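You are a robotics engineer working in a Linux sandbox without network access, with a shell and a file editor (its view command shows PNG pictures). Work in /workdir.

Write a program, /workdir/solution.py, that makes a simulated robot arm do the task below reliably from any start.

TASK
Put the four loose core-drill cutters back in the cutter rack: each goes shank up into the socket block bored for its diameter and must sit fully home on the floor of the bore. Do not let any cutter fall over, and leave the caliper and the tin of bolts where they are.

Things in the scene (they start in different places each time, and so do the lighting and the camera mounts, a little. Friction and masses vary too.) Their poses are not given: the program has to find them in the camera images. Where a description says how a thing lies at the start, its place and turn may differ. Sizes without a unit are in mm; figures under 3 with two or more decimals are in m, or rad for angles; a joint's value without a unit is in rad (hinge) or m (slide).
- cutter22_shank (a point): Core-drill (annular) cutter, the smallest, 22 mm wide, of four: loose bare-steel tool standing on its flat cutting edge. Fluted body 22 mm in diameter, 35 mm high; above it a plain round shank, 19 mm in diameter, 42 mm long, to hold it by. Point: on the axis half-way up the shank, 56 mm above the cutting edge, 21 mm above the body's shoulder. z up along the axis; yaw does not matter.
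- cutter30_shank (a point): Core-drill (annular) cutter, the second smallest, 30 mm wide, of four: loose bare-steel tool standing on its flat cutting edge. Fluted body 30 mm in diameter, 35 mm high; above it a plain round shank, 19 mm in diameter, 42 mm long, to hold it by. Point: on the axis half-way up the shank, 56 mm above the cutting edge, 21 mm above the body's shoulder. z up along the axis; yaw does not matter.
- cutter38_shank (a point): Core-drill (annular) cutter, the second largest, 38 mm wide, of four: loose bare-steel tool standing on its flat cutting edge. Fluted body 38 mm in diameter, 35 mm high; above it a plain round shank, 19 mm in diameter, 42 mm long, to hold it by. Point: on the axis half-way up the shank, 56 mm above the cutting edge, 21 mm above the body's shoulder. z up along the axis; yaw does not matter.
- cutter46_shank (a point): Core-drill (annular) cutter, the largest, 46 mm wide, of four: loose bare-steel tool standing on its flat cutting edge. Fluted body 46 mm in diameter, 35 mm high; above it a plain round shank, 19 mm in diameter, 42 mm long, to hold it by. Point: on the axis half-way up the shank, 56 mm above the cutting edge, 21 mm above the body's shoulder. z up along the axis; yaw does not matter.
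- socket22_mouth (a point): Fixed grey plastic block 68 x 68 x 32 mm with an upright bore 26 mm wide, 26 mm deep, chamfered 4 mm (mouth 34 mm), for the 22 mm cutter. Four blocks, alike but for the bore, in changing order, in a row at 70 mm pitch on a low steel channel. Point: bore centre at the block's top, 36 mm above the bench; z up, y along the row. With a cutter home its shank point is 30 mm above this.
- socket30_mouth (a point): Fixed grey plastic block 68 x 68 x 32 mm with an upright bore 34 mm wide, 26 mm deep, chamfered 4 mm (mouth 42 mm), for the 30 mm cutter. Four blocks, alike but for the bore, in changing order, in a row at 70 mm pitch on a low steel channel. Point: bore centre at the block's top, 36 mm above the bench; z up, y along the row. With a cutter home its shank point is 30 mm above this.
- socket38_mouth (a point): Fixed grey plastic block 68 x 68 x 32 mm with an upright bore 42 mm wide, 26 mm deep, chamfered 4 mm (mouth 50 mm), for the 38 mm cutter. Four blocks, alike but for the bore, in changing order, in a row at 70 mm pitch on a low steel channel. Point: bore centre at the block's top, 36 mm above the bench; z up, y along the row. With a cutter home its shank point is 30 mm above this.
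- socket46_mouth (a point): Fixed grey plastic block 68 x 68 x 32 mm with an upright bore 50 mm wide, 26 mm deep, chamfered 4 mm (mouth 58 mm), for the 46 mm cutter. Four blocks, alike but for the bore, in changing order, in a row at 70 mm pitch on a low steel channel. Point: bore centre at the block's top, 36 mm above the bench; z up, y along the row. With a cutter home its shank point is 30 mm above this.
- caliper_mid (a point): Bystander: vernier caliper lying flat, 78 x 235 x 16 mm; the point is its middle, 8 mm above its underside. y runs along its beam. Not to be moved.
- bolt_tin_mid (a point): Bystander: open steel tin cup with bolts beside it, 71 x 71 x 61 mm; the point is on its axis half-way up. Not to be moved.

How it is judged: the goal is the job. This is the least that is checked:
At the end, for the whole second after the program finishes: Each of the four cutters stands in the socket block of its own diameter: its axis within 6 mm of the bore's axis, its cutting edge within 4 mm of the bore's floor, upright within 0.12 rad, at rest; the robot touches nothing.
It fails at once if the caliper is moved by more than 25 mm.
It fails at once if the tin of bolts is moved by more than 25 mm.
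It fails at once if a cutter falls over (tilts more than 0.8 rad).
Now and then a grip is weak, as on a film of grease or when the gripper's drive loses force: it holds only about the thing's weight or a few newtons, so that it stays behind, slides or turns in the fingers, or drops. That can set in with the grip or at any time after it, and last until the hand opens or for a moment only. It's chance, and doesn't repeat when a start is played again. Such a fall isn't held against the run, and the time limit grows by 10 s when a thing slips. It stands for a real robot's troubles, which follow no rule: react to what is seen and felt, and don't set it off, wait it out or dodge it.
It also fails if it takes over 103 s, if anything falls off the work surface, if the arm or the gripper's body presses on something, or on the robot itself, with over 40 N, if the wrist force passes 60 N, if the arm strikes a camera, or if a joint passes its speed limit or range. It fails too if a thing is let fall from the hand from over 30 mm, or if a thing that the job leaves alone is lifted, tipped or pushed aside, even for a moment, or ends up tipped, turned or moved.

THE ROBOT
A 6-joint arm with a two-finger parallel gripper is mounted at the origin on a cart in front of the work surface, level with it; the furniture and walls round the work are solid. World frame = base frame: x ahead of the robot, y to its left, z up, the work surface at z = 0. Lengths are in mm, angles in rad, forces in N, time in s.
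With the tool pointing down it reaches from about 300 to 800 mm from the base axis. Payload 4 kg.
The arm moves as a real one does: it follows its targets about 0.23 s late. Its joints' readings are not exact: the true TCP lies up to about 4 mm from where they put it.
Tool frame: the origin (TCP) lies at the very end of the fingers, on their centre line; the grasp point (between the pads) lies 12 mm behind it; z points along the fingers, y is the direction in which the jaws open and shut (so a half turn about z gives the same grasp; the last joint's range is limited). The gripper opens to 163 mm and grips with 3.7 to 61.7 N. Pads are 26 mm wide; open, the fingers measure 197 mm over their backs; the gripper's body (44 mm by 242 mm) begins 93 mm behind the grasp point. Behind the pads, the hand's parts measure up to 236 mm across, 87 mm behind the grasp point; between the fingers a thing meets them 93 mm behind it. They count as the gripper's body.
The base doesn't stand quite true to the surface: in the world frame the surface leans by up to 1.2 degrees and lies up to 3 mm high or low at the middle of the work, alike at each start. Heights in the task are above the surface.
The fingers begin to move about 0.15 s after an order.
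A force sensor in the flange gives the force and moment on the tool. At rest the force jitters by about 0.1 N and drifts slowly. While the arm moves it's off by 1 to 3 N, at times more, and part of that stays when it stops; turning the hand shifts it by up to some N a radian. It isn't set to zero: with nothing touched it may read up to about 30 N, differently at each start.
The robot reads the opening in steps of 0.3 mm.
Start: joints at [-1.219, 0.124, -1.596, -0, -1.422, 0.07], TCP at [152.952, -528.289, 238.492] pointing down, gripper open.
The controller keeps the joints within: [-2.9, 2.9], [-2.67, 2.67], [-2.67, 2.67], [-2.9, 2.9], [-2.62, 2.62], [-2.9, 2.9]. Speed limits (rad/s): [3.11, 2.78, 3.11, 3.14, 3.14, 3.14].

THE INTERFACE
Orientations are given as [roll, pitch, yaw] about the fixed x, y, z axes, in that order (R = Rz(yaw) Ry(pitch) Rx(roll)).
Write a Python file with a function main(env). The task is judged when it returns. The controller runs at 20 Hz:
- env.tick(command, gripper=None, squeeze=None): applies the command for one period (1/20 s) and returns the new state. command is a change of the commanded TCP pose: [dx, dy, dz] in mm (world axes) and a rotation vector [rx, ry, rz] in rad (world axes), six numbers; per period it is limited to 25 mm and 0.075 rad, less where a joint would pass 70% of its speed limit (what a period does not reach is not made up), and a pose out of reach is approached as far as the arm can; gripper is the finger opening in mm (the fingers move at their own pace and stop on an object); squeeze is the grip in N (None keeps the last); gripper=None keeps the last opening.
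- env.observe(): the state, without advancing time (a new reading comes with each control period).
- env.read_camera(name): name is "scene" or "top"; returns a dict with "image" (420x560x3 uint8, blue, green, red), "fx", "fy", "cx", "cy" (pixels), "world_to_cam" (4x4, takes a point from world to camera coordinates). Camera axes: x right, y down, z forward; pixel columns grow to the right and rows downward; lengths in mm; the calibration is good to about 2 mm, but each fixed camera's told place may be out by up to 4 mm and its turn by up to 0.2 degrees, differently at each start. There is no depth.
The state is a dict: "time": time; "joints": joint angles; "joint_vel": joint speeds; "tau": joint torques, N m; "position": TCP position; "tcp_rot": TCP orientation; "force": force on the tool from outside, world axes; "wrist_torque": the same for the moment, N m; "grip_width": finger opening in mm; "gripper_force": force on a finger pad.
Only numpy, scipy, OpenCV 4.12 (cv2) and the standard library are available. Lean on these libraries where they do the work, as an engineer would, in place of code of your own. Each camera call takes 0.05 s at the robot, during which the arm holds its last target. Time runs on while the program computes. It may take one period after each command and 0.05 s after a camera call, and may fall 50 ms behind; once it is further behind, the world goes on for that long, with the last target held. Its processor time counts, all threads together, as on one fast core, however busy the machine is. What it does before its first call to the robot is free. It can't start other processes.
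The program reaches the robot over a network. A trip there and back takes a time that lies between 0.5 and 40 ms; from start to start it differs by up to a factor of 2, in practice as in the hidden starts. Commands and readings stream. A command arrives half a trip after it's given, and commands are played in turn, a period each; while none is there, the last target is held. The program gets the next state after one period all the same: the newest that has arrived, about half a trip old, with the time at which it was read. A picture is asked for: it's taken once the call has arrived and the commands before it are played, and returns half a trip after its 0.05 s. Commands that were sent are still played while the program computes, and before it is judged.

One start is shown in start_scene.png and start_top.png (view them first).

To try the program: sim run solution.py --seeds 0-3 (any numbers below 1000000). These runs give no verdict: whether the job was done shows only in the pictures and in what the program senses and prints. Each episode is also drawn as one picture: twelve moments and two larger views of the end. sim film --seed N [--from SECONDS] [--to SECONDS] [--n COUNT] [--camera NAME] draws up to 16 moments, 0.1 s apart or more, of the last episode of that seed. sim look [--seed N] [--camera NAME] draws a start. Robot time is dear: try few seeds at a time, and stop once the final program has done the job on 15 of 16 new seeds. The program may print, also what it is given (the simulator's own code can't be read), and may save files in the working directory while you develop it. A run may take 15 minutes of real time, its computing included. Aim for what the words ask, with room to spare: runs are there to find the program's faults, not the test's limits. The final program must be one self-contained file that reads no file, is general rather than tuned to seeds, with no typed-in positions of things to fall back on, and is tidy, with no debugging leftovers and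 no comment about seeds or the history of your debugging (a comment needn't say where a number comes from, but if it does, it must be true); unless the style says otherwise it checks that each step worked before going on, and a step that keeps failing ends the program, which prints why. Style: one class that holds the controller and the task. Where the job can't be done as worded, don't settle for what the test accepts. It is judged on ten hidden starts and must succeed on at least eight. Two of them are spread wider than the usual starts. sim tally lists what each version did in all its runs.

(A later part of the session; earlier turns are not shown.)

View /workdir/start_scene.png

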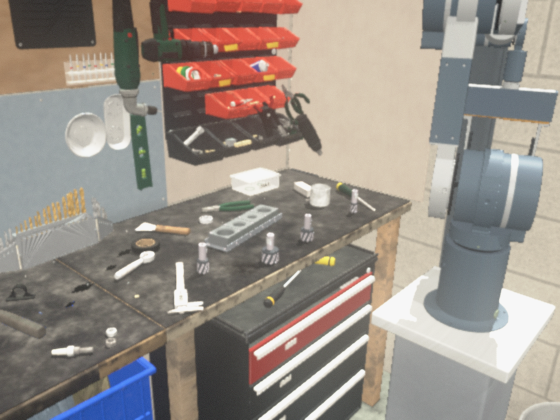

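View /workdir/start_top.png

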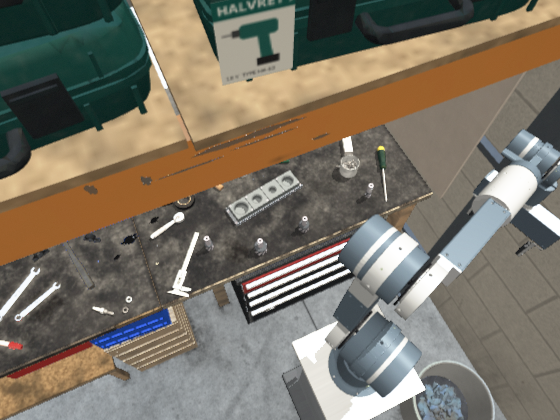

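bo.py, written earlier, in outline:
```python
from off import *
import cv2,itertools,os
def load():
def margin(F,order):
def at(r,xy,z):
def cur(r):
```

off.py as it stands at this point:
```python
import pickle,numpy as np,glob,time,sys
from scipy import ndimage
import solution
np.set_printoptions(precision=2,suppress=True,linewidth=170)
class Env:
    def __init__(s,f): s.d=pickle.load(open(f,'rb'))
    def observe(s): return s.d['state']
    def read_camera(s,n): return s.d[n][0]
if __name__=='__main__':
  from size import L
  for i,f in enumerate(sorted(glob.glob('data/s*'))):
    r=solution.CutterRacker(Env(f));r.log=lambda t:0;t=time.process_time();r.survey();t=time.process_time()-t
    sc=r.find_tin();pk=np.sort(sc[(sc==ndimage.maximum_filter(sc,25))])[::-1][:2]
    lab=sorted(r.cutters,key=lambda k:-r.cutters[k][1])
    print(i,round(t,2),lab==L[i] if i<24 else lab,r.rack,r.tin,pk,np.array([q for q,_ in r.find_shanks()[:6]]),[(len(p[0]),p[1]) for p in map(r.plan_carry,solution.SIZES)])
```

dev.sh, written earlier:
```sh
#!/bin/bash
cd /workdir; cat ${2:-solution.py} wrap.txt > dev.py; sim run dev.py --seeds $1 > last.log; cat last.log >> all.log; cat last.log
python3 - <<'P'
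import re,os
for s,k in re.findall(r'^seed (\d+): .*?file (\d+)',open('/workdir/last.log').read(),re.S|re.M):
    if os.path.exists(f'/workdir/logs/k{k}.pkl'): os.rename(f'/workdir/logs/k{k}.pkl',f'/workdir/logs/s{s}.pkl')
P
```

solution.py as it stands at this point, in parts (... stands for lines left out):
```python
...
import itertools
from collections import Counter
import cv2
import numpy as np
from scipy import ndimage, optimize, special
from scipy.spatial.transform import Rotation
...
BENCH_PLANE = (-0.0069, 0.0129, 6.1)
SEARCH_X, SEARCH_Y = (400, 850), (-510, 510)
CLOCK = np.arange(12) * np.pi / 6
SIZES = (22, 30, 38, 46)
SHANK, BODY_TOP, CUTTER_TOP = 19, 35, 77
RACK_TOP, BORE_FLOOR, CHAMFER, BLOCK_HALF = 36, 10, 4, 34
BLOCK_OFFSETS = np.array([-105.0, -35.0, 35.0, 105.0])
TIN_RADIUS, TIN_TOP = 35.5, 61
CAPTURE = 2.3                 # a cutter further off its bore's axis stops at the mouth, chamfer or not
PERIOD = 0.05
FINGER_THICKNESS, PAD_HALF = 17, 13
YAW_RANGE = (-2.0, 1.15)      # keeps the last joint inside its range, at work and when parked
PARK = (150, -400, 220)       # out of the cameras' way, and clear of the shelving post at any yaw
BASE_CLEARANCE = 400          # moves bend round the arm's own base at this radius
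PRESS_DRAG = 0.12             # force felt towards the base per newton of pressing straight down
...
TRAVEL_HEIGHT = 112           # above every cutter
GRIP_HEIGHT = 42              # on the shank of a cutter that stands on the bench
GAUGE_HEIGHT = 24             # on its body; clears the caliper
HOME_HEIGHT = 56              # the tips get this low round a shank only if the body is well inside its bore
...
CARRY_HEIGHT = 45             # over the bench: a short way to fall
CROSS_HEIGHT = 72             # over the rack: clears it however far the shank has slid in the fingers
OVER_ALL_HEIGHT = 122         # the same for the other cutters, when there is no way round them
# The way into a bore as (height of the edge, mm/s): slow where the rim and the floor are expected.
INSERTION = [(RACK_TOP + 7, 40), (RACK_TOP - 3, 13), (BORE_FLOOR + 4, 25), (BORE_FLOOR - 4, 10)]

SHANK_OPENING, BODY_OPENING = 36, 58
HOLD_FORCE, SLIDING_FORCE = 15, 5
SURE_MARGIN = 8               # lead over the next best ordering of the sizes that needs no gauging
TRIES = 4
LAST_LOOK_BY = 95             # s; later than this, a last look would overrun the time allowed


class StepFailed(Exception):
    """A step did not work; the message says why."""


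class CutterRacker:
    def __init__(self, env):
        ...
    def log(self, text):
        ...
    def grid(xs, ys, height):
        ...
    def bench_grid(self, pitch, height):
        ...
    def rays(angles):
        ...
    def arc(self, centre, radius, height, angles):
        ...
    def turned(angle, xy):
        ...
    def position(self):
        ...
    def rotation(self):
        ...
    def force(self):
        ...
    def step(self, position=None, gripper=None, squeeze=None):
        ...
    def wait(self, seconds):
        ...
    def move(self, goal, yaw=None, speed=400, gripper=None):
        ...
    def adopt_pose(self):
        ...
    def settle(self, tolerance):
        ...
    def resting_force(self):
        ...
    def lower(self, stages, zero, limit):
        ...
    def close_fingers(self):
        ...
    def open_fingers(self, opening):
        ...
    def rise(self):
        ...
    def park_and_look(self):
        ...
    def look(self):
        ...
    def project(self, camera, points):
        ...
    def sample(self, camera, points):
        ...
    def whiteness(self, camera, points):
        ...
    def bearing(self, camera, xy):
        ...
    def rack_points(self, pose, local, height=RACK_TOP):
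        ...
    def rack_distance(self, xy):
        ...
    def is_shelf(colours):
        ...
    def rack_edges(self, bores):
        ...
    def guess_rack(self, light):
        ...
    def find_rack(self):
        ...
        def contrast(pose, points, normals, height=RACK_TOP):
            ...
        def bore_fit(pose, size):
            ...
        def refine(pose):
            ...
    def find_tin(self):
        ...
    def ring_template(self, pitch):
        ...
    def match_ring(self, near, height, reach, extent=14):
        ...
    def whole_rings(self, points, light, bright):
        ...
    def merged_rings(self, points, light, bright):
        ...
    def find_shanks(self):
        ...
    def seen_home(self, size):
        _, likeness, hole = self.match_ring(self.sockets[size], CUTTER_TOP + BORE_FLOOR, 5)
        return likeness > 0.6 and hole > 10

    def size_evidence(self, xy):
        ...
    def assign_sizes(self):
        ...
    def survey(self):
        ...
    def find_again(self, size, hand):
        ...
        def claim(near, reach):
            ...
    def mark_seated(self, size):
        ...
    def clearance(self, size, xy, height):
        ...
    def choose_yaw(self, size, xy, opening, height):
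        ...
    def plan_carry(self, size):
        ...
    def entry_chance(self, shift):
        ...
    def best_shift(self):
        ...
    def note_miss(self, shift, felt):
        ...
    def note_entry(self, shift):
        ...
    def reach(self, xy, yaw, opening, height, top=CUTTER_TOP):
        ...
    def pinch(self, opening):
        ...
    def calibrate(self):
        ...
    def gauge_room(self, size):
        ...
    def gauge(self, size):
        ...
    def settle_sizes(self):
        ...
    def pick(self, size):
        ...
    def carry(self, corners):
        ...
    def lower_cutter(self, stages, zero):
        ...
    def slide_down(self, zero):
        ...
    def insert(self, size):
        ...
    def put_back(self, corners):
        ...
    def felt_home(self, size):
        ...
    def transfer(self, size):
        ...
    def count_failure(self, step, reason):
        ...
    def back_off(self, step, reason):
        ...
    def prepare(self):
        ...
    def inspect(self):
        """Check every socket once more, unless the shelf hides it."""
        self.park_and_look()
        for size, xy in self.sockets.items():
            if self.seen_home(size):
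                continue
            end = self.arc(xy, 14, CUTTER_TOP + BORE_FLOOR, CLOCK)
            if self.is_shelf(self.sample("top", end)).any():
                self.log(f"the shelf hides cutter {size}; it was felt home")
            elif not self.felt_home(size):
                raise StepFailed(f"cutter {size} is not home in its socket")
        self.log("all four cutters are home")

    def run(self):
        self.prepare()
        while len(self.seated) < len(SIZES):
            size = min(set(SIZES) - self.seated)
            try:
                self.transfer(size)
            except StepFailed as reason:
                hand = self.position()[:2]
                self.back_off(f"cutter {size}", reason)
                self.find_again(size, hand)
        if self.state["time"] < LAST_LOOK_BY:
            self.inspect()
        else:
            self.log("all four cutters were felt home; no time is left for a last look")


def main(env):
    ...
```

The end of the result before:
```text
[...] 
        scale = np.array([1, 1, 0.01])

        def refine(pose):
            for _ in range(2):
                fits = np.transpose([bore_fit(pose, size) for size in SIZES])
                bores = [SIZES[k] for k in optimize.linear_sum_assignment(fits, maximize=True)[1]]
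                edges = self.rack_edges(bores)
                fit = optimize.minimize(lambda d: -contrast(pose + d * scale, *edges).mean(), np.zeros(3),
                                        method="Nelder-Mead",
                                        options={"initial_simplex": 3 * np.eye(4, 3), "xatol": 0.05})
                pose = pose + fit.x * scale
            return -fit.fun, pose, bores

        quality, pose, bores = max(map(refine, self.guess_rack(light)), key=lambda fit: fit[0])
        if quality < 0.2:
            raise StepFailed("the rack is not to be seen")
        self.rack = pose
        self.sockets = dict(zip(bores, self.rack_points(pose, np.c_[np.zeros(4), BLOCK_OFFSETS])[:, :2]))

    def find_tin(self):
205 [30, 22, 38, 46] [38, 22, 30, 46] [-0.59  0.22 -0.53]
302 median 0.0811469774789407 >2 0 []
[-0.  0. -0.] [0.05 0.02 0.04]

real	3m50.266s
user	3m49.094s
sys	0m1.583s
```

```bash
cd /workdir && sim run solution.py --seeds 205,400-402
```

```text
seed 205: ran (65.85 s, 0.9 s of it while the program computed)
  peaks (forces smoothed over 0.04 s; joint_speed as a share of its limit): {'wrist_N': 11.62, 'joint_speed': 0.4}
  printed:
    [ 13.8 s] the arm reads +3.0, -2.5 mm from the camera
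    [ 26.1 s] cutter 22 is in its socket
    [ 37.0 s] cutter 30 is in its socket
    [ 49.1 s] cutter 38 is in its socket
    [ 60.8 s] cutter 46 is in its socket
    [ 63.9 s] all four cutters are home
seed 400: ran (75.93 s, 1.01 s of it while the program computed)
  peaks (forces smoothed over 0.04 s; joint_speed as a share of its limit): {'wrist_N': 10.8, 'joint_speed': 0.4}
  printed:
    [ 15.1 s] the arm reads -0.5, +1.5 mm from the camera
    [ 26.5 s] cutter 22 is in its socket
    [ 39.4 s] cutter 30 is in its socket
    [ 50.7 s] cutter 38 is in its socket
    [ 56.2 s] cutter 46: the cutter slipped out of the fingers; trying again
    [ 70.8 s] cutter 46 is in its socket
    [ 74.0 s] all four cutters are home
seed 401: ran (64.94 s, 0.88 s of it while the program computed)
  peaks (forces smoothed over 0.04 s; joint_speed as a share of its limit): {'wrist_N': 11.67, 'joint_speed': 0.4}
  printed:
    [ 14.5 s] the arm reads +2.5, -4.5 mm from the camera
    [ 26.1 s] cutter 22 is in its socket
    [ 37.5 s] cutter 30 is in its socket
    [ 48.7 s] cutter 38 is in its socket
    [ 59.8 s] cutter 46 is in its socket
    [ 63.0 s] all four cutters are home
seed 402: ran (71.08 s, 0.91 s of it while the program computed)
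  peaks (forces smoothed over 0.04 s; joint_speed as a share of its limit): {'wrist_N': 13.87, 'joint_speed': 0.4}
  printed:
    [ 14.8 s] the arm reads +8.0, -3.5 mm from the camera
    [ 27.1 s] cutter 22 is in its socket
    [ 40.1 s] cutter 30 is in its socket
    [ 53.5 s] cutter 38 is in its socket
    [ 62.1 s] cutter 46 stops 35 mm high; sliding the fingers down its shank
    [ 66.2 s] cutter 46 is in its socket
    [ 69.1 s] all four cutters are home
seed 205 drawn, picture: /workdir/pics/film_209_205.png
seed 400 drawn, picture: /workdir/pics/film_209_400.png
seed 401 drawn, picture: /workdir/pics/film_209_401.png
seed 402 drawn, picture: /workdir/pics/film_209_402.png
4 run
```

```bash
cd /workdir && sim run solution.py --seeds 403-407; sim film --seed 402 --from 59 --to 67 --n 16 --camera scene
```

```text
seed 403: ran (82.23 s, 1.03 s of it while the program computed)
  peaks (forces smoothed over 0.04 s; joint_speed as a share of its limit): {'wrist_N': 11.98, 'joint_speed': 0.4}
  printed:
    [ 15.3 s] the arm reads +5.0, +4.0 mm from the camera
    [ 27.1 s] cutter 22 is in its socket
    [ 37.7 s] cutter 30 is in its socket
    [ 50.0 s] cutter 38 is in its socket
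    [ 61.7 s] cutter 46 is in its socket
    [ 79.7 s] all four cutters are home
seed 404: ran (67.71 s, 0.99 s of it while the program computed)
  peaks (forces smoothed over 0.04 s; joint_speed as a share of its limit): {'wrist_N': 12.99, 'joint_speed': 0.4}
  printed:
    [ 14.6 s] the arm reads +7.0, -5.0 mm from the camera
    [ 26.6 s] cutter 22 is in its socket
    [ 37.2 s] cutter 30 is in its socket
    [ 49.5 s] cutter 38 is in its socket
    [ 63.0 s] cutter 46 is in its socket
    [ 65.8 s] all four cutters are home
seed 405: ran (69.25 s, 1.02 s of it while the program computed)
  peaks (forces smoothed over 0.04 s; joint_speed as a share of its limit): {'wrist_N': 15.39, 'joint_speed': 0.4}
  printed:
    [ 14.1 s] the arm reads +1.5, +5.5 mm from the camera
    [ 19.7 s] the grip on cutter 22 is weak (7.6 N); gripping again
    [ 29.1 s] cutter 22 is in its socket
    [ 39.8 s] cutter 30 is in its socket
    [ 50.8 s] cutter 38 is in its socket
    [ 62.6 s] cutter 46 stops 6 mm high; sliding the fingers down its shank
    [ 64.6 s] cutter 46 is in its socket
    [ 67.3 s] all four cutters are home
seed 406: ran (69.88 s, 0.95 s of it while the program computed)
  peaks (forces smoothed over 0.04 s; joint_speed as a share of its limit): {'wrist_N': 12.05, 'joint_speed': 0.4}
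  printed:
    [ 15.1 s] the arm reads +1.5, -4.5 mm from the camera
    [ 29.1 s] cutter 22 is in its socket
    [ 42.0 s] cutter 30 is in its socket
    [ 53.5 s] cutter 38 is in its socket
    [ 65.1 s] cutter 46 is in its socket
    [ 67.9 s] all four cutters are home
seed 407: ran (78.38 s, 1.06 s of it while the program computed)
  peaks (forces smoothed over 0.04 s; joint_speed as a share of its limit): {'wrist_N': 10.37, 'joint_speed': 0.4}
  printed:
    [ 14.4 s] the arm reads -3.5, +0.0 mm from the camera
    [ 26.8 s] cutter 22 is in its socket
    [ 33.0 s] cutter 30: the cutter slipped out of the fingers; trying again
    [ 49.2 s] cutter 30 is in its socket
    [ 60.9 s] cutter 38 is in its socket
    [ 73.3 s] cutter 46 is in its socket
    [ 76.4 s] all four cutters are home
seed 403 drawn, picture: /workdir/pics/film_214_403.png
seed 404 drawn, picture: /workdir/pics/film_214_404.png
seed 405 drawn, picture: /workdir/pics/film_214_405.png
seed 406 drawn, picture: /workdir/pics/film_214_406.png
seed 407 drawn, picture: /workdir/pics/film_214_407.png
5 run
picture: /workdir/pics/part_3_402.png
```

View /workdir/pics/film_214_403.png

View /workdir/pics/part_3_402.png

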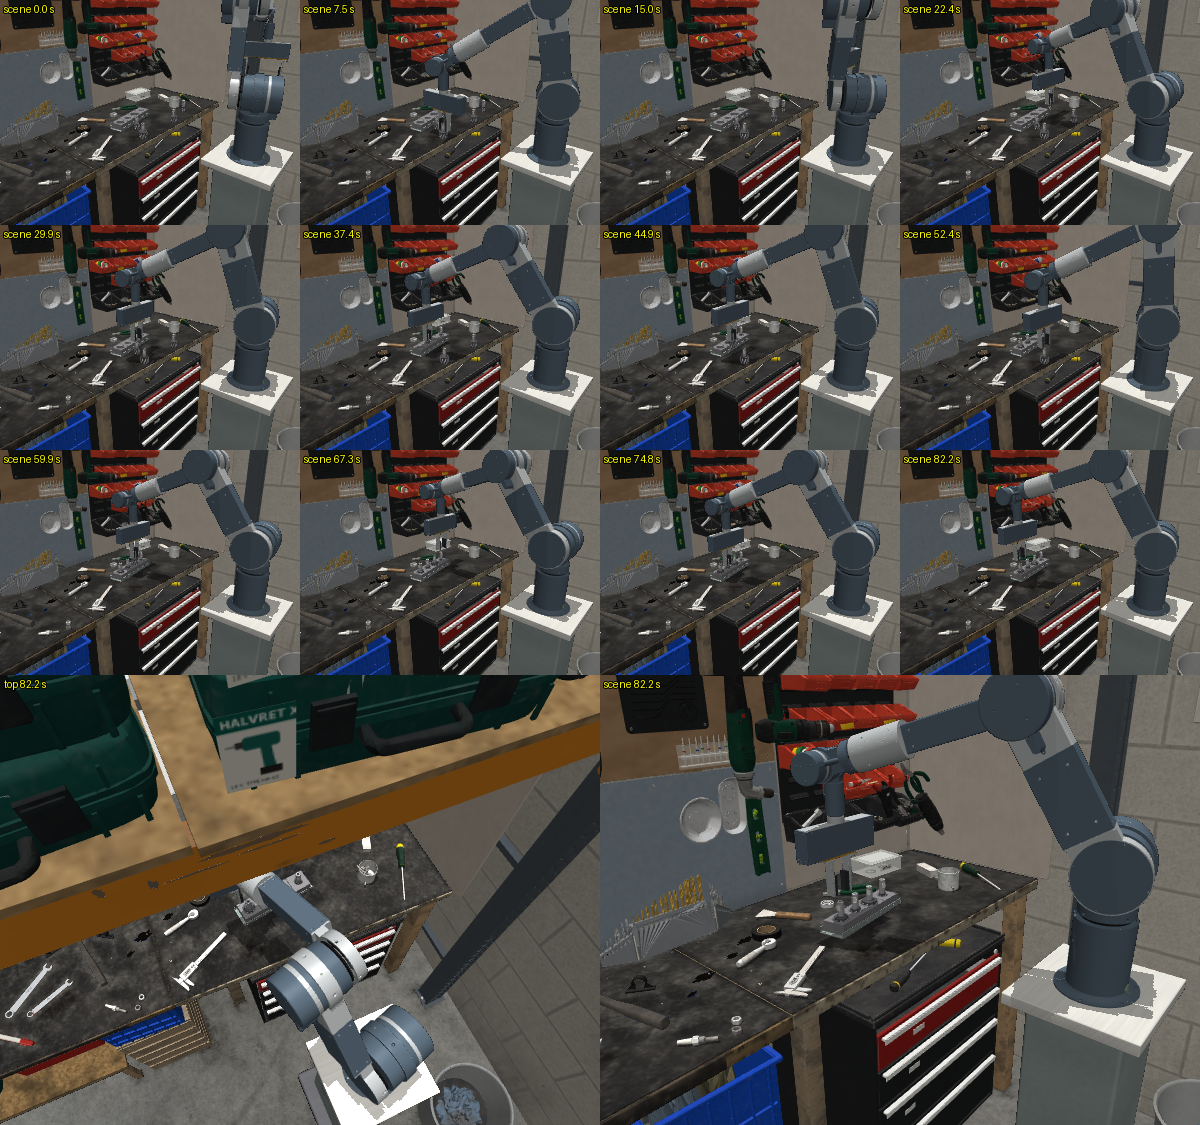

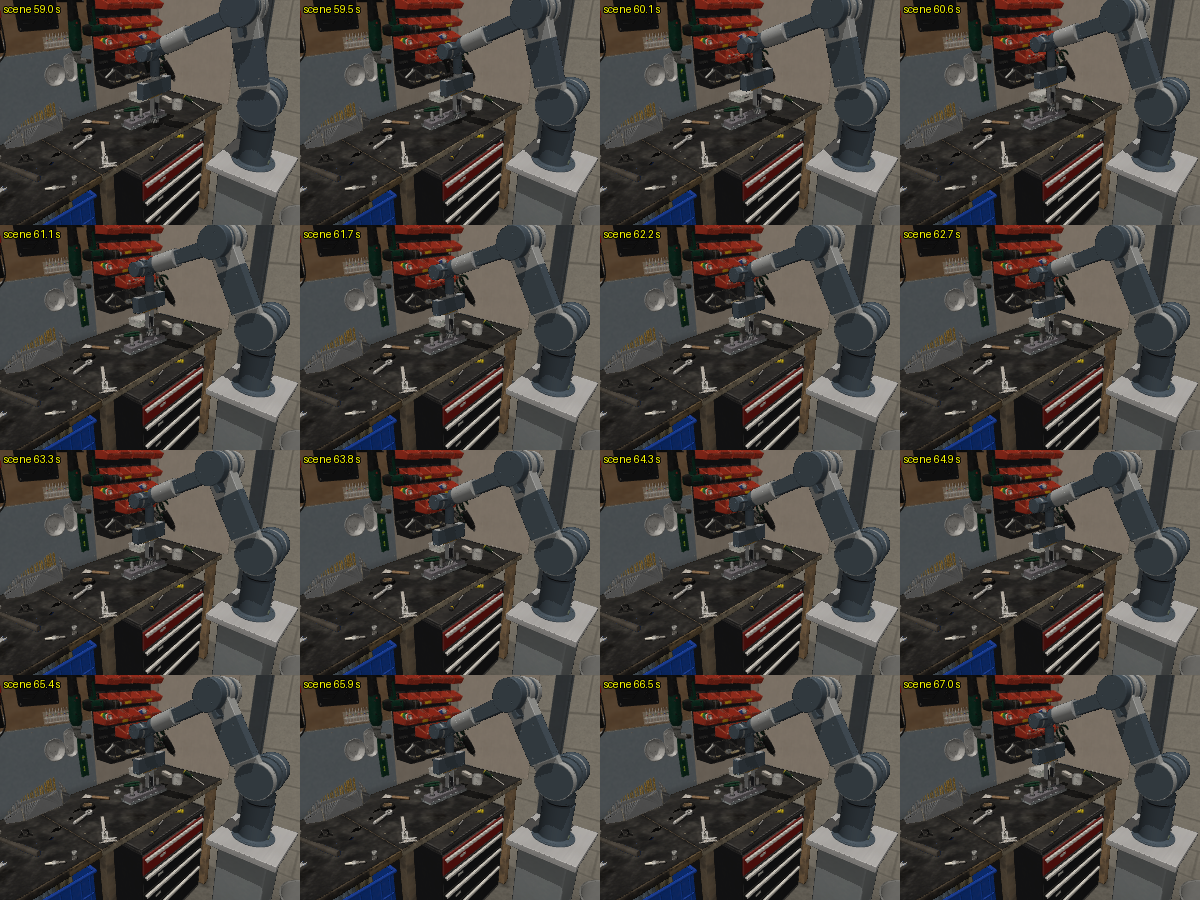

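```bash
cd /workdir && sim film --seed 403 --from 64.6 --to 64.7 --n 1 --camera top; ls -t pics | head -2; python3 -c "
import cv2,glob,os
f=max(glob.glob('pics/part_*'),key=os.path.getmtime);im=cv2.imread(f);print(im.shape)
h,w=im.shape[:2];cv2.imwrite('z.png',cv2.resize(im[int(.3*h):int(.7*h),int(.3*w):int(.7*w)],(1000,750),interpolation=cv2.INTER_CUBIC))"
```

View /workdir/z.png

```text
picture: /workdir/pics/part_4_403.png
part_4_403.png
part_3_402.png
(450, 1200, 3)
```

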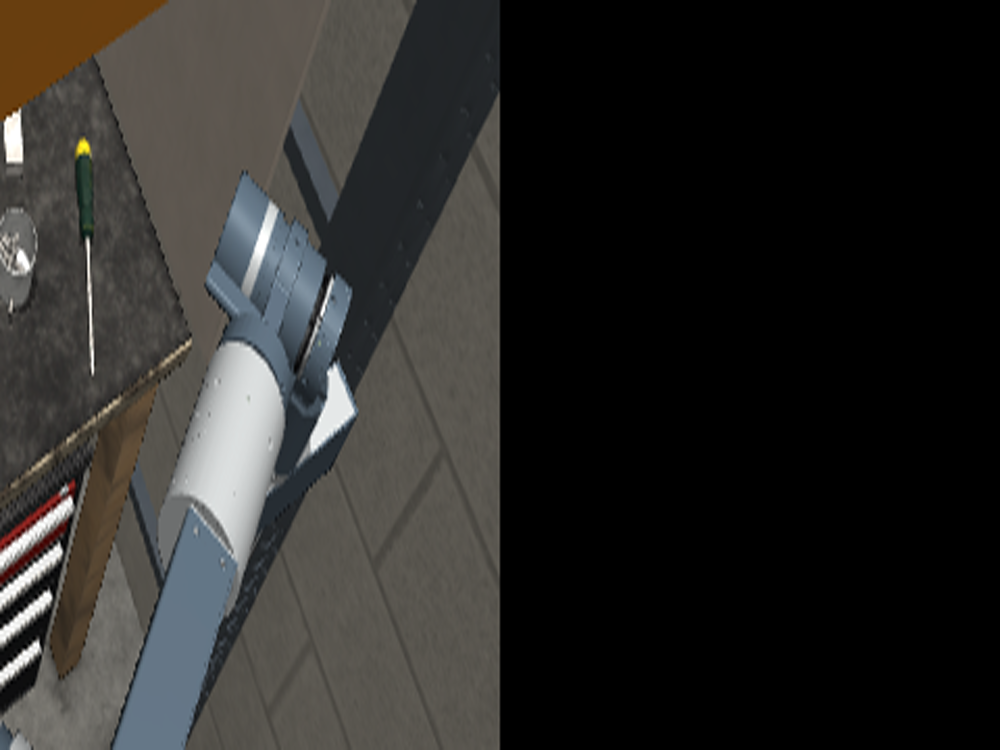

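```bash
cd /workdir && python3 -c "
import cv2
im=cv2.imread('pics/part_4_403.png');cv2.imwrite('z.png',cv2.resize(im[160:280,210:370],(1120,840),interpolation=cv2.INTER_CUBIC))"
```

View /workdir/z.png

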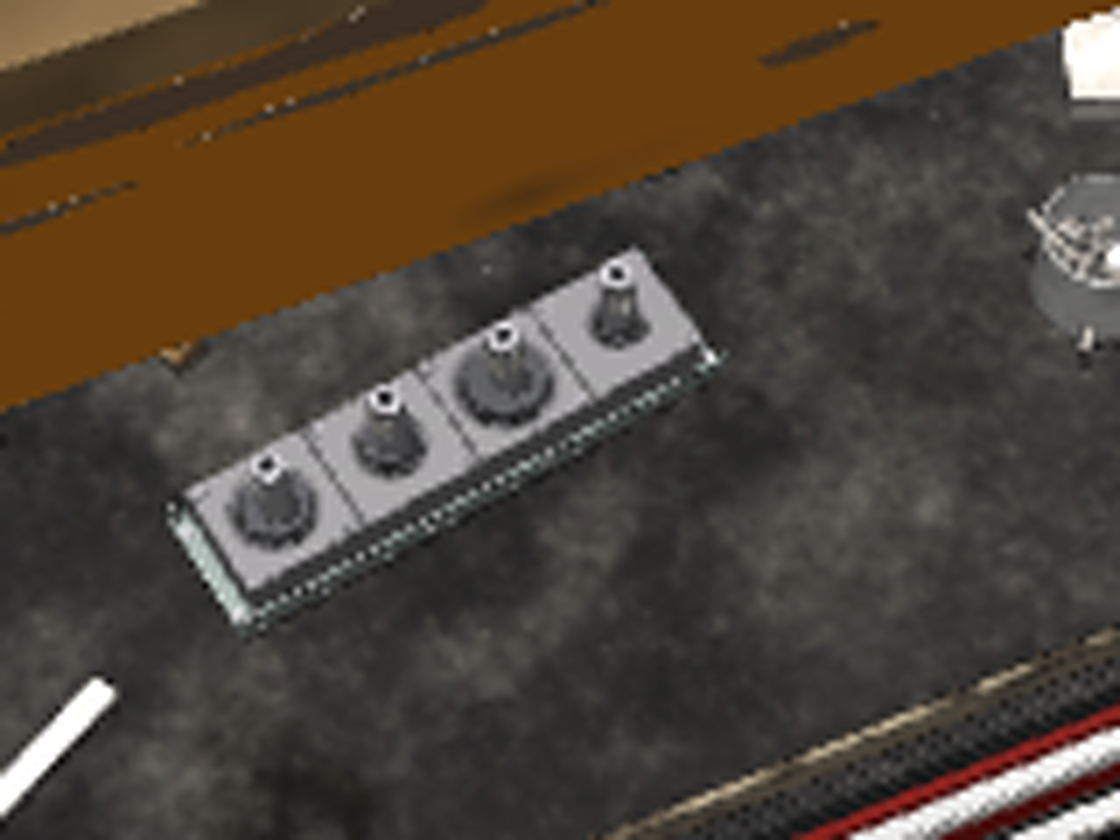

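```bash
cd /workdir && cat > sh.py <<'E'
from bo import *
R=load();N=[]
def sock(r): return r.rack_points(r.rack,np.c_[np.zeros(4),S.BLOCK_OFFSETS])[:,:2]
for s,r in R.items():
    for xy in sock(r): N.append([s,*r.match_ring(xy,87,5)[1:],*r.match_ring(xy,87,5,7)[1:]])
N=np.array(N);print('empty, wide');M=N[N[:,2]>10];print(M[np.argsort(-M[:,1])][:4]);print('empty, narrow');M=N[N[:,4]>10];print(M[np.argsort(-M[:,3])][:8])
E
python3 sh.py; cat pv.py dev.sh; ls logs | head -40
```

```text
empty, wide
[[352.     0.37  41.26   0.35  29.5 ]
 [365.     0.36  15.86   0.33  11.6 ]
 [365.     0.15  16.35   0.4   12.12]]
empty, narrow
[[383.     0.43 -21.92   0.52  32.72]
 [365.     0.15  16.35   0.4   12.12]
 [308.     0.45 -18.37   0.39  20.88]
 [352.     0.37  41.26   0.35  29.5 ]
 [346.     0.35  -6.16   0.35  13.69]
 [352.     0.27   3.23   0.34  12.78]
 [365.     0.36  15.86   0.33  11.6 ]
 [370.     0.38 -31.32   0.33  24.93]]
import pickle,numpy as np,sys,cv2
log,pics=pickle.load(open(f'logs/s{sys.argv[1]}.pkl','rb'))
R=[]
for (t,n,a,_),(_,_,b,_) in list(zip(pics[::2],pics[1::2]))[-4:]:
    A=cv2.resize(b['image'][175:295,170:390],None,fx=4,fy=4,interpolation=cv2.INTER_CUBIC)
    B=cv2.resize(a['image'][150:270,180:400],None,fx=4,fy=4,interpolation=cv2.INTER_CUBIC)
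    o=np.hstack([A,B]);cv2.putText(o,'%.1f'%t,(5,25),0,.8,(0,255,0),2);R.append(o)
cv2.imwrite('z.png',np.vstack(R))
#!/bin/bash
cd /workdir; cat ${2:-solution.py} wrap.txt > dev.py; sim run dev.py --seeds $1 > last.log; cat last.log >> all.log; cat last.log
python3 - <<'P'
import re,os
for s,k in re.findall(r'^seed (\d+): .*?file (\d+)',open('/workdir/last.log').read(),re.S|re.M):
    if os.path.exists(f'/workdir/logs/k{k}.pkl'): os.rename(f'/workdir/logs/k{k}.pkl',f'/workdir/logs/s{s}.pkl')
P
s0.pkl
s1.pkl
s10.pkl
s11.pkl
s2.pkl
s20.pkl
s26.pkl
s3.pkl
s4.pkl
s5.pkl
s52.pkl
s6.pkl
s7.pkl
s8.pkl
s9.pkl
```

```bash
cd /workdir && cat > sh2.py <<'E'
from off import *
import cv2
for f in sorted(glob.glob('logs/s*')):
    log,pics=pickle.load(open(f,'rb'));s=int(f[6:-4])
    if len(pics)<6 or pics[-1][0]<55: continue
    e=Env('data/s000.pkl');g={p[1]:[p[2]] for p in pics[:2]};e.d.update(g);r=solution.CutterRacker(e);r.look();r.find_rack()
    e.d.update({p[1]:[p[2]] for p in pics[-2:]});r.look()
    print(s,np.array([[*r.match_ring(xy,87,5)[1:],*r.match_ring(xy,87,5,7)[1:]] for xy in r.sockets.values()]).ravel())
E
python3 sh2.py
```

```text
1 [  0.79  30.39   0.76  47.14   0.73  74.51   0.94  82.59   0.69  68.27   0.83  72.4    0.73 112.44   0.9   99.79]
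10 [ 0.75 80.2   0.92 80.2   0.82 65.4   0.91 69.06  0.77 46.01  0.66 52.5   0.82 74.07  0.88 74.07]
11 [  0.92  63.61   0.85  75.28   0.93  96.08   0.87 108.93   0.92  71.42   0.89  82.98   0.94  59.7    0.92  61.8 ]
2 [ 0.88 70.23  0.9  88.08  0.86 53.18  0.86 57.59  0.87 92.12  0.93 92.12  0.86 71.6   0.94 78.88]
20 [ 0.87 51.39  0.8  58.77  0.92 71.12  0.91 75.72  0.9  79.84  0.77 68.99  0.91 53.87  0.79 53.87]
26 [ 0.9  76.37  0.94 91.84  0.87 73.45  0.92 88.05  0.83 73.29  0.94 68.44  0.8  69.47  0.91 72.05]
4 [ 0.83 52.19  0.92 57.45  0.84 73.07  0.95 70.09  0.83 70.75  0.94 73.47  0.9  82.09  0.93 82.09]
5 [ 0.73 39.02  0.69 40.68  0.73 92.79  0.89 93.97  0.82 87.99  0.94 98.27  0.78 81.63  0.96 81.63]
52 [ 0.91 52.14  0.92 50.16  0.91 44.2   0.78 56.44  0.92 59.38  0.87 60.39  0.89 73.59  0.94 80.23]
6 [ 0.81 58.56  0.8  70.47  0.81 48.69  0.89 54.01  0.82 44.07  0.68 44.07  0.81 33.42  0.81 37.71]
8 [ 0.81 76.47  0.95 74.98  0.74 40.4   0.81 45.55  0.78 48.32  0.81 49.88  0.76 95.64  0.94 97.96]
```

```bash
cd /workdir && cp solution.py v21.py && python3 - <<'E'
s=open('solution.py').read()
def rep(a,b):
    global s
    assert s.count(a)==1,a
    s=s.replace(a,b)
rep('''        _, likeness, hole = self.match_ring(self.sockets[size], CUTTER_TOP + BORE_FLOOR, 5)
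        return likeness > 0.6 and hole > 10
''','''        """Whether a shank end shows at the height of a seated cutter's, against the bench or the light block."""
        matches = (self.match_ring(self.sockets[size], CUTTER_TOP + BORE_FLOOR, 5, extent) for extent in (14, 7))
        return any(likeness > 0.65 and hole > 10 for _, likeness, hole in matches)
''')
rep('''LAST_LOOK_BY = 95             # s; later than this, a last look would overrun the time allowed''',
    '''LAST_CHECK_BY = 92            # s; a check begun later than this might overrun the time allowed''')
rep('''        """Check every socket once more, unless the shelf hides it."""''','''        """Check every socket once more, by sight or else by touch, unless the shelf hides it."""''')
rep('''it was felt home")
            elif not''','''it was felt home")
            elif self.state["time"] > LAST_CHECK_BY:
                self.log(f"cutter {size} was felt home; no time is left to feel for it again")
            elif not''')
rep('< LAST_LOOK_BY','< LAST_CHECK_BY')
open('solution.py','w').write(s)
E
awk 'length>120' solution.py; grep -n LAST_ solution.py; python3 -m pyflakes solution.py 2>/dev/null; md5sum solution.py; sim run solution.py --seeds 410-417
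```

```text
53:LAST_CHECK_BY = 92            # s; a check begun later than this might overrun the time allowed
735:            elif self.state["time"] > LAST_CHECK_BY:
751:        if self.state["time"] < LAST_CHECK_BY:
1a29049859688cd74b2f790d477730b4  solution.py
seed 410: ran (69.48 s, 1.04 s of it while the program computed)
  peaks (forces smoothed over 0.04 s; joint_speed as a share of its limit): {'wrist_N': 15.38, 'joint_speed': 0.4}
  printed:
    [ 14.8 s] the arm reads +4.0, -7.5 mm from the camera
    [ 28.0 s] cutter 22 is in its socket
    [ 39.5 s] cutter 30 is in its socket
    [ 50.3 s] cutter 38 is in its socket
    [ 62.1 s] cutter 46 stops 7 mm high; sliding the fingers down its shank
    [ 64.2 s] cutter 46 is in its socket
    [ 67.5 s] all four cutters are home
seed 411: ran (67.67 s, 0.9 s of it while the program computed)
  peaks (forces smoothed over 0.04 s; joint_speed as a share of its limit): {'wrist_N': 12.02, 'joint_speed': 0.4}
  printed:
    [ 15.5 s] the arm reads +5.5, -3.5 mm from the camera
    [ 26.8 s] cutter 22 is in its socket
    [ 39.1 s] cutter 30 is in its socket
    [ 51.6 s] cutter 38 is in its socket
    [ 62.3 s] cutter 46 is in its socket
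    [ 65.7 s] all four cutters are home
seed 412: ran (68.84 s, 1.01 s of it while the program computed)
  peaks (forces smoothed over 0.04 s; joint_speed as a share of its limit): {'wrist_N': 16.75, 'joint_speed': 0.4}
  printed:
    [ 15.0 s] the arm reads +4.5, -5.0 mm from the camera
    [ 20.1 s] the grip on cutter 22 is weak (4.0 N); gripping again
    [ 30.1 s] cutter 22 is in its socket
    [ 41.4 s] cutter 30 is in its socket
    [ 53.3 s] cutter 38 is in its socket
    [ 63.9 s] cutter 46 is in its socket
    [ 66.9 s] all four cutters are home
seed 413: ran (69.95 s, 0.91 s of it while the program computed)
  peaks (forces smoothed over 0.04 s; joint_speed as a share of its limit): {'wrist_N': 11.89, 'joint_speed': 0.4}
  printed:
    [ 14.1 s] the arm reads -3.0, -4.0 mm from the camera
    [ 24.3 s] cutter 22 meets the rim at +0.0, +0.0 mm
    [ 28.1 s] cutter 22 is in its socket
    [ 40.1 s] cutter 30 is in its socket
    [ 51.6 s] cutter 38 is in its socket
    [ 61.2 s] cutter 46 meets the rim at +2.5, +1.5 mm
    [ 65.2 s] cutter 46 is in its socket
    [ 68.0 s] all four cutters are home
seed 414: ran (67.14 s, 0.89 s of it while the program computed)
  peaks (forces smoothed over 0.04 s; joint_speed as a share of its limit): {'wrist_N': 11.76, 'joint_speed': 0.4}
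  printed:
    [ 14.8 s] the arm reads -0.5, -1.5 mm from the camera
    [ 25.9 s] cutter 22 is in its socket
    [ 30.8 s] the grip on cutter 30 is weak (5.7 N); gripping again
    [ 38.6 s] cutter 30 is in its socket
    [ 51.4 s] cutter 38 is in its socket
    [ 62.0 s] cutter 46 is in its socket
    [ 65.2 s] all four cutters are home
seed 415: ran (64.23 s, 0.88 s of it while the program computed)
  peaks (forces smoothed over 0.04 s; joint_speed as a share of its limit): {'wrist_N': 13.85, 'joint_speed': 0.4}
  printed:
    [ 14.2 s] the arm reads +0.0, -2.5 mm from the camera
    [ 25.4 s] cutter 22 is in its socket
    [ 37.4 s] cutter 30 is in its socket
    [ 48.4 s] cutter 38 is in its socket
    [ 59.4 s] cutter 46 is in its socket
    [ 62.3 s] all four cutters are home
seed 416: ran (74.58 s, 1.04 s of it while the program computed)
  peaks (forces smoothed over 0.04 s; joint_speed as a share of its limit): {'wrist_N': 11.46, 'joint_speed': 0.4}
  printed:
    [ 14.9 s] the arm reads +2.5, +4.5 mm from the camera
    [ 27.5 s] cutter 22 is in its socket
    [ 40.5 s] cutter 30 is in its socket
    [ 53.0 s] cutter 38 is in its socket
    [ 63.4 s] cutter 46 is in its socket
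    [ 72.0 s] all four cutters are home
seed 417: ran (65.3 s, 0.86 s of it while the program computed)
  peaks (forces smoothed over 0.04 s; joint_speed as a share of its limit): {'wrist_N': 16.09, 'joint_speed': 0.4}
  printed:
    [ 14.3 s] the arm reads +1.5, -6.5 mm from the camera
    [ 25.3 s] cutter 22 is in its socket
    [ 37.3 s] cutter 30 is in its socket
    [ 50.1 s] cutter 38 is in its socket
    [ 60.6 s] cutter 46 is in its socket
    [ 63.4 s] all four cutters are home
seed 410 drawn, picture: /workdir/pics/film_222_410.png
seed 411 drawn, picture: /workdir/pics/film_222_411.png
seed 412 drawn, picture: /workdir/pics/film_222_412.png
seed 413 drawn, picture: /workdir/pics/film_222_413.png
seed 414 drawn, picture: /workdir/pics/film_222_414.png
seed 415 drawn, picture: /workdir/pics/film_222_415.png
seed 416 drawn, picture: /workdir/pics/film_222_416.png
seed 417 drawn, picture: /workdir/pics/film_222_417.png
8 run
```

```bash
cd /workdir && sim run solution.py --seeds 418-425; python3 - <<'E'
import cv2,glob,numpy as np
T=[]
for s in range(410,426):
    im=cv2.imread(sorted(glob.glob(f'/workdir/pics/film_*_{s}.png'))[-1])
    a=cv2.resize(im[830:950,200:400],None,fx=2.4,fy=2.4,interpolation=cv2.INTER_CUBIC)
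    b=cv2.resize(im[850:970,790:990],None,fx=2.4,fy=2.4,interpolation=cv2.INTER_CUBIC)
    o=np.hstack([a,b]);cv2.putText(o,str(s),(5,22),0,.8,(0,255,0),2);T.append(o)
for k in (0,1): cv2.imwrite(f'/workdir/z{k+1}.png',np.vstack([np.hstack(T[i:i+2]) for i in range(8*k,8*k+8,2)]))
E
sim tally | tail -5
```

View /workdir/z1.png

View /workdir/z2.png

```text
seed 418: ran (69.73 s, 1.03 s of it while the program computed)
  peaks (forces smoothed over 0.04 s; joint_speed as a share of its limit): {'wrist_N': 11.19, 'joint_speed': 0.4}
  printed:
    [ 15.5 s] the arm reads +2.0, -4.5 mm from the camera
    [ 27.6 s] cutter 22 is in its socket
    [ 41.0 s] cutter 30 is in its socket
    [ 53.2 s] cutter 38 is in its socket
    [ 64.5 s] cutter 46 is in its socket
    [ 67.8 s] all four cutters are home
seed 419: ran (82.29 s, 1.01 s of it while the program computed)
  peaks (forces smoothed over 0.04 s; joint_speed as a share of its limit): {'wrist_N': 11.55, 'joint_speed': 0.4}
  printed:
    [ 14.9 s] the arm reads -1.0, -1.0 mm from the camera
    [ 26.3 s] cutter 22 is in its socket
    [ 37.9 s] cutter 30 meets the rim at +0.0, +0.0 mm
    [ 41.6 s] cutter 30 is in its socket
    [ 52.9 s] cutter 38 meets the rim at +2.5, +0.5 mm
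    [ 56.8 s] cutter 38 is in its socket
    [ 62.6 s] cutter 46: the cutter slipped out of the fingers; trying again
    [ 77.3 s] cutter 46 is in its socket
    [ 80.3 s] all four cutters are home
seed 420: ran (66.11 s, 1.07 s of it while the program computed)
  peaks (forces smoothed over 0.04 s; joint_speed as a share of its limit): {'wrist_N': 11.52, 'joint_speed': 0.4}
  printed:
    [ 14.8 s] the arm reads +4.5, -1.5 mm from the camera
    [ 26.6 s] cutter 22 is in its socket
    [ 37.9 s] cutter 30 is in its socket
    [ 49.2 s] cutter 38 is in its socket
    [ 61.2 s] cutter 46 is in its socket
    [ 64.2 s] all four cutters are home
seed 421: ran (66.32 s, 0.93 s of it while the program computed)
  peaks (forces smoothed over 0.04 s; joint_speed as a share of its limit): {'wrist_N': 12.81, 'joint_speed': 0.4}
  printed:
    [ 14.6 s] the arm reads +7.5, -3.0 mm from the camera
    [ 26.7 s] cutter 22 is in its socket
    [ 38.3 s] cutter 30 is in its socket
    [ 48.8 s] cutter 38 is in its socket
    [ 61.5 s] cutter 46 is in its socket
    [ 64.4 s] all four cutters are home
seed 422: ran (67.93 s, 0.97 s of it while the program computed)
  peaks (forces smoothed over 0.04 s; joint_speed as a share of its limit): {'wrist_N': 13.66, 'joint_speed': 0.4}
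  printed:
    [ 13.8 s] the arm reads +2.0, -5.5 mm from the camera
    [ 24.9 s] cutter 22 is in its socket
    [ 36.9 s] cutter 30 is in its socket
    [ 47.9 s] cutter 38 is in its socket
    [ 59.0 s] cutter 46 meets the rim at +0.0, +0.0 mm
    [ 62.9 s] cutter 46 is in its socket
    [ 66.0 s] all four cutters are home
seed 423: ran (67.4 s, 1.02 s of it while the program computed)
  peaks (forces smoothed over 0.04 s; joint_speed as a share of its limit): {'wrist_N': 12.41, 'joint_speed': 0.4}
  printed:
    [ 14.8 s] the arm reads +2.5, -4.0 mm from the camera
    [ 28.2 s] cutter 22 is in its socket
    [ 39.6 s] cutter 30 is in its socket
    [ 50.7 s] cutter 38 is in its socket
    [ 62.5 s] cutter 46 is in its socket
    [ 65.4 s] all four cutters are home
seed 424: ran (66.64 s, 0.87 s of it while the program computed)
  peaks (forces smoothed over 0.04 s; joint_speed as a share of its limit): {'wrist_N': 11.58, 'joint_speed': 0.4}
  printed:
    [ 14.7 s] the arm reads -2.0, -5.5 mm from the camera
    [ 26.7 s] cutter 22 is in its socket
    [ 38.8 s] cutter 30 is in its socket
    [ 49.5 s] cutter 38 is in its socket
    [ 61.4 s] cutter 46 is in its socket
    [ 64.7 s] all four cutters are home
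seed 425: ran (66.42 s, 0.96 s of it while the program computed)
  peaks (forces smoothed over 0.04 s; joint_speed as a share of its limit): {'wrist_N': 11.66, 'joint_speed': 0.4}
  printed:
    [ 14.4 s] the arm reads -0.5, -8.0 mm from the camera
    [ 25.8 s] cutter 22 is in its socket
    [ 37.2 s] cutter 30 is in its socket
    [ 49.5 s] cutter 38 is in its socket
    [ 61.2 s] cutter 46 is in its socket
    [ 64.5 s] all four cutters are home
seed 418 drawn, picture: /workdir/pics/film_230_418.png
seed 419 drawn, picture: /workdir/pics/film_230_419.png
seed 420 drawn, picture: /workdir/pics/film_230_420.png
seed 421 drawn, picture: /workdir/pics/film_230_421.png
seed 422 drawn, picture: /workdir/pics/film_230_422.png
seed 423 drawn, picture: /workdir/pics/film_230_423.png
seed 424 drawn, picture: /workdir/pics/film_230_424.png
seed 425 drawn, picture: /workdir/pics/film_230_425.png
8 run
version 18, solution.py: 9 runs, on seeds 110,200-207; peak wrist force 14 N, highest fall 0 mm, largest shift of a thing to be left alone 0 mm
version 19, grab.py: 90 runs, on seeds 300-389; peak wrist force 0 N, highest fall 0 mm, largest shift of a thing to be left alone 0 mm
version 20, solution.py: 2 runs, on seeds 205,359; peak wrist force 27 N, highest fall 0 mm, largest shift of a thing to be left alone 0 mm
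version 21, solution.py: 9 runs, on seeds 205,400-407; peak wrist force 15 N, highest fall 0 mm, largest shift of a thing to be left alone 0 mm
version 22, solution.py as it stands: 16 runs, on seeds 410-425; peak wrist force 17 N, highest fall 0 mm, largest shift of a thing to be left alone 0 mm
```

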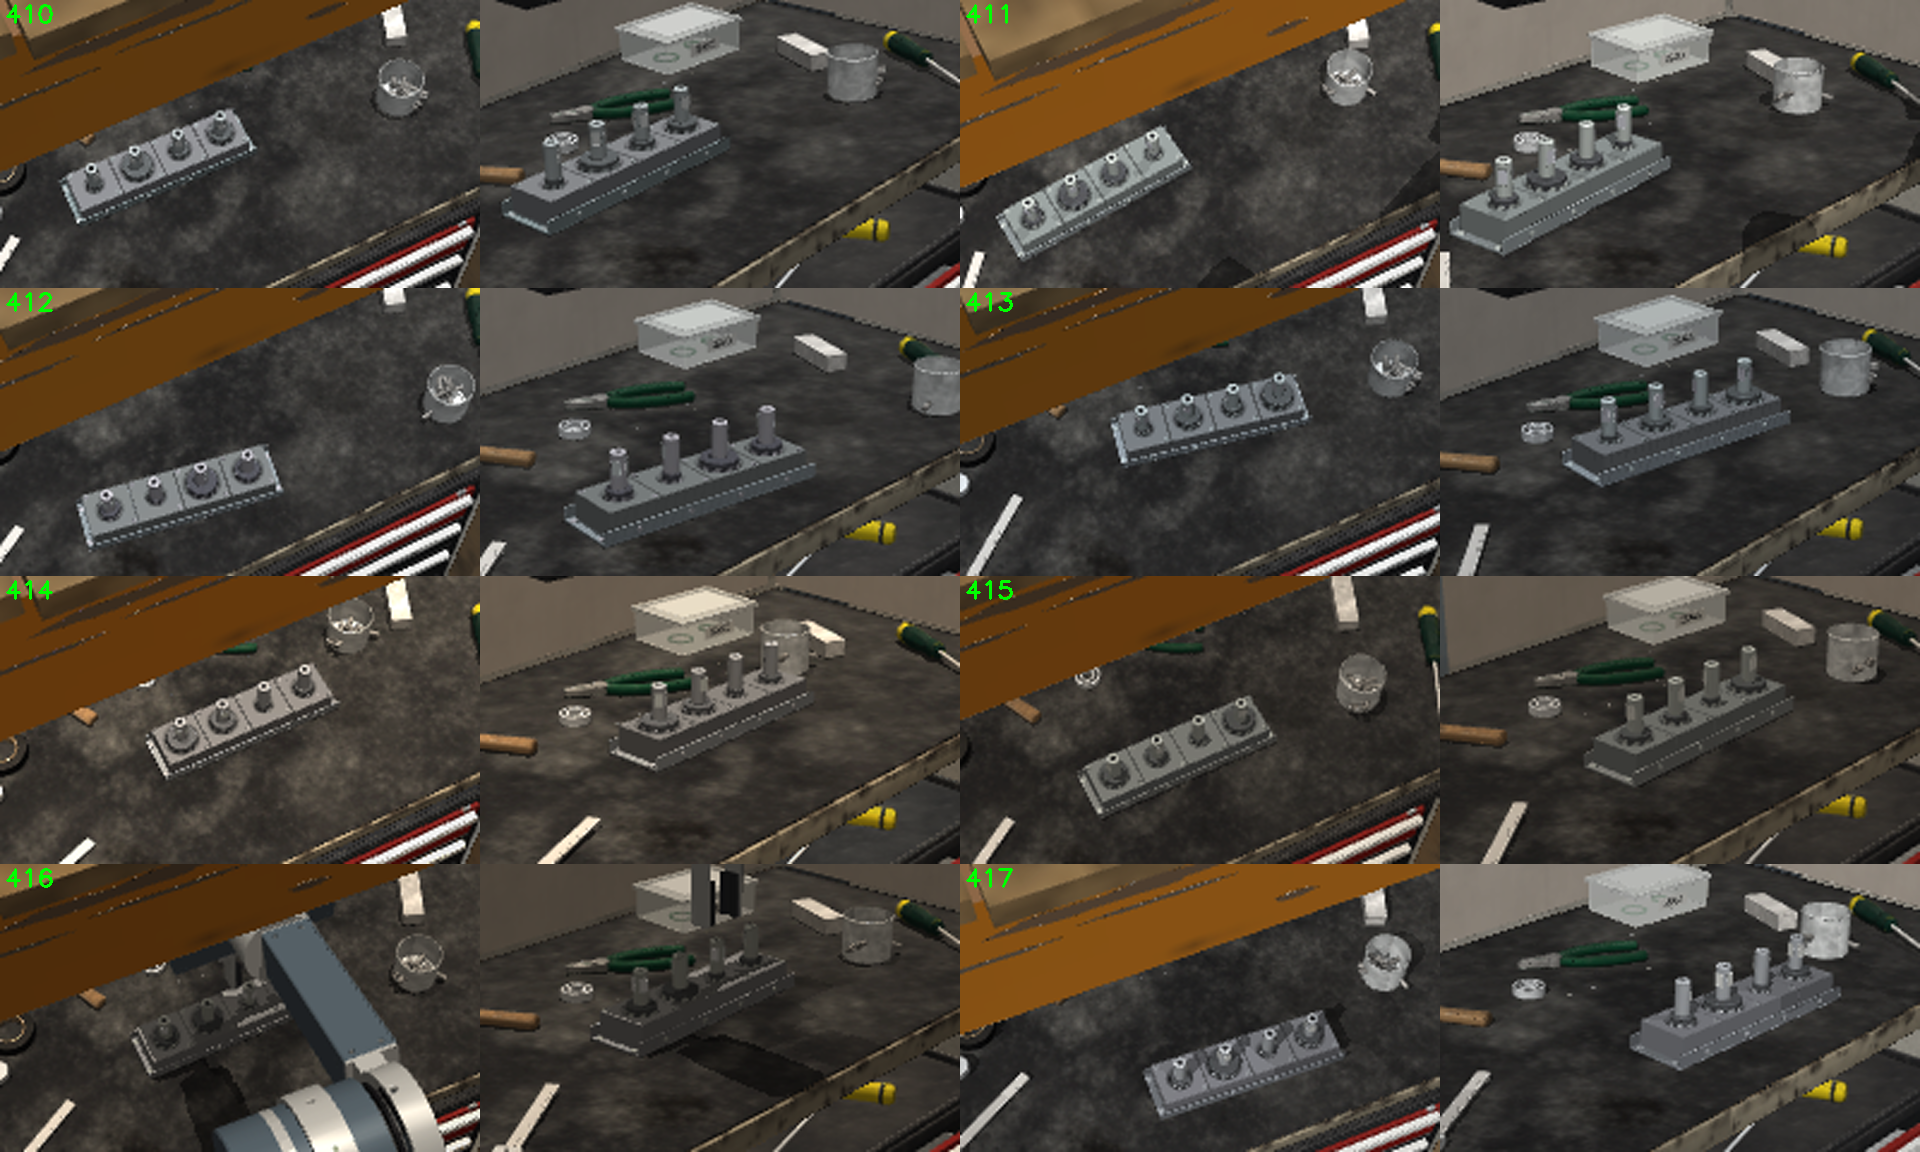

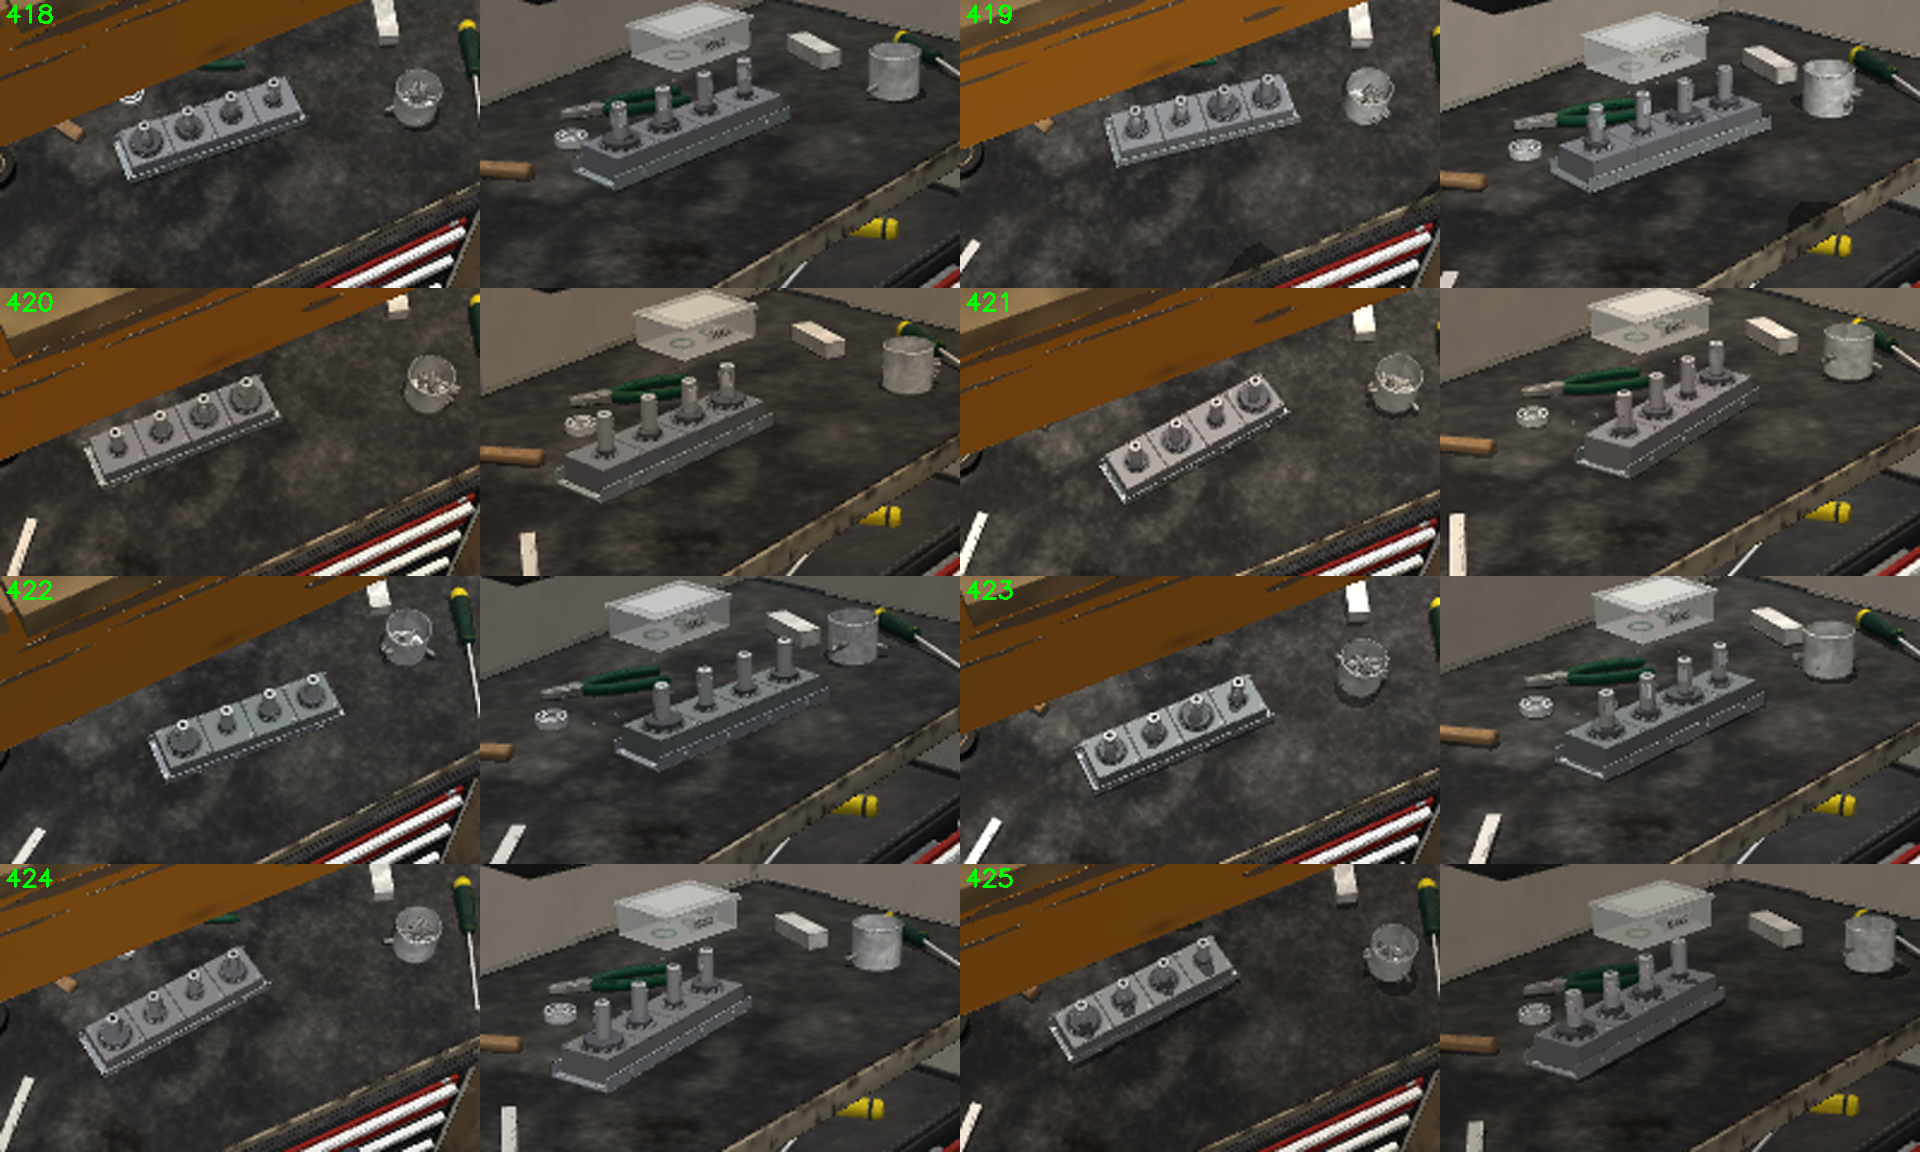

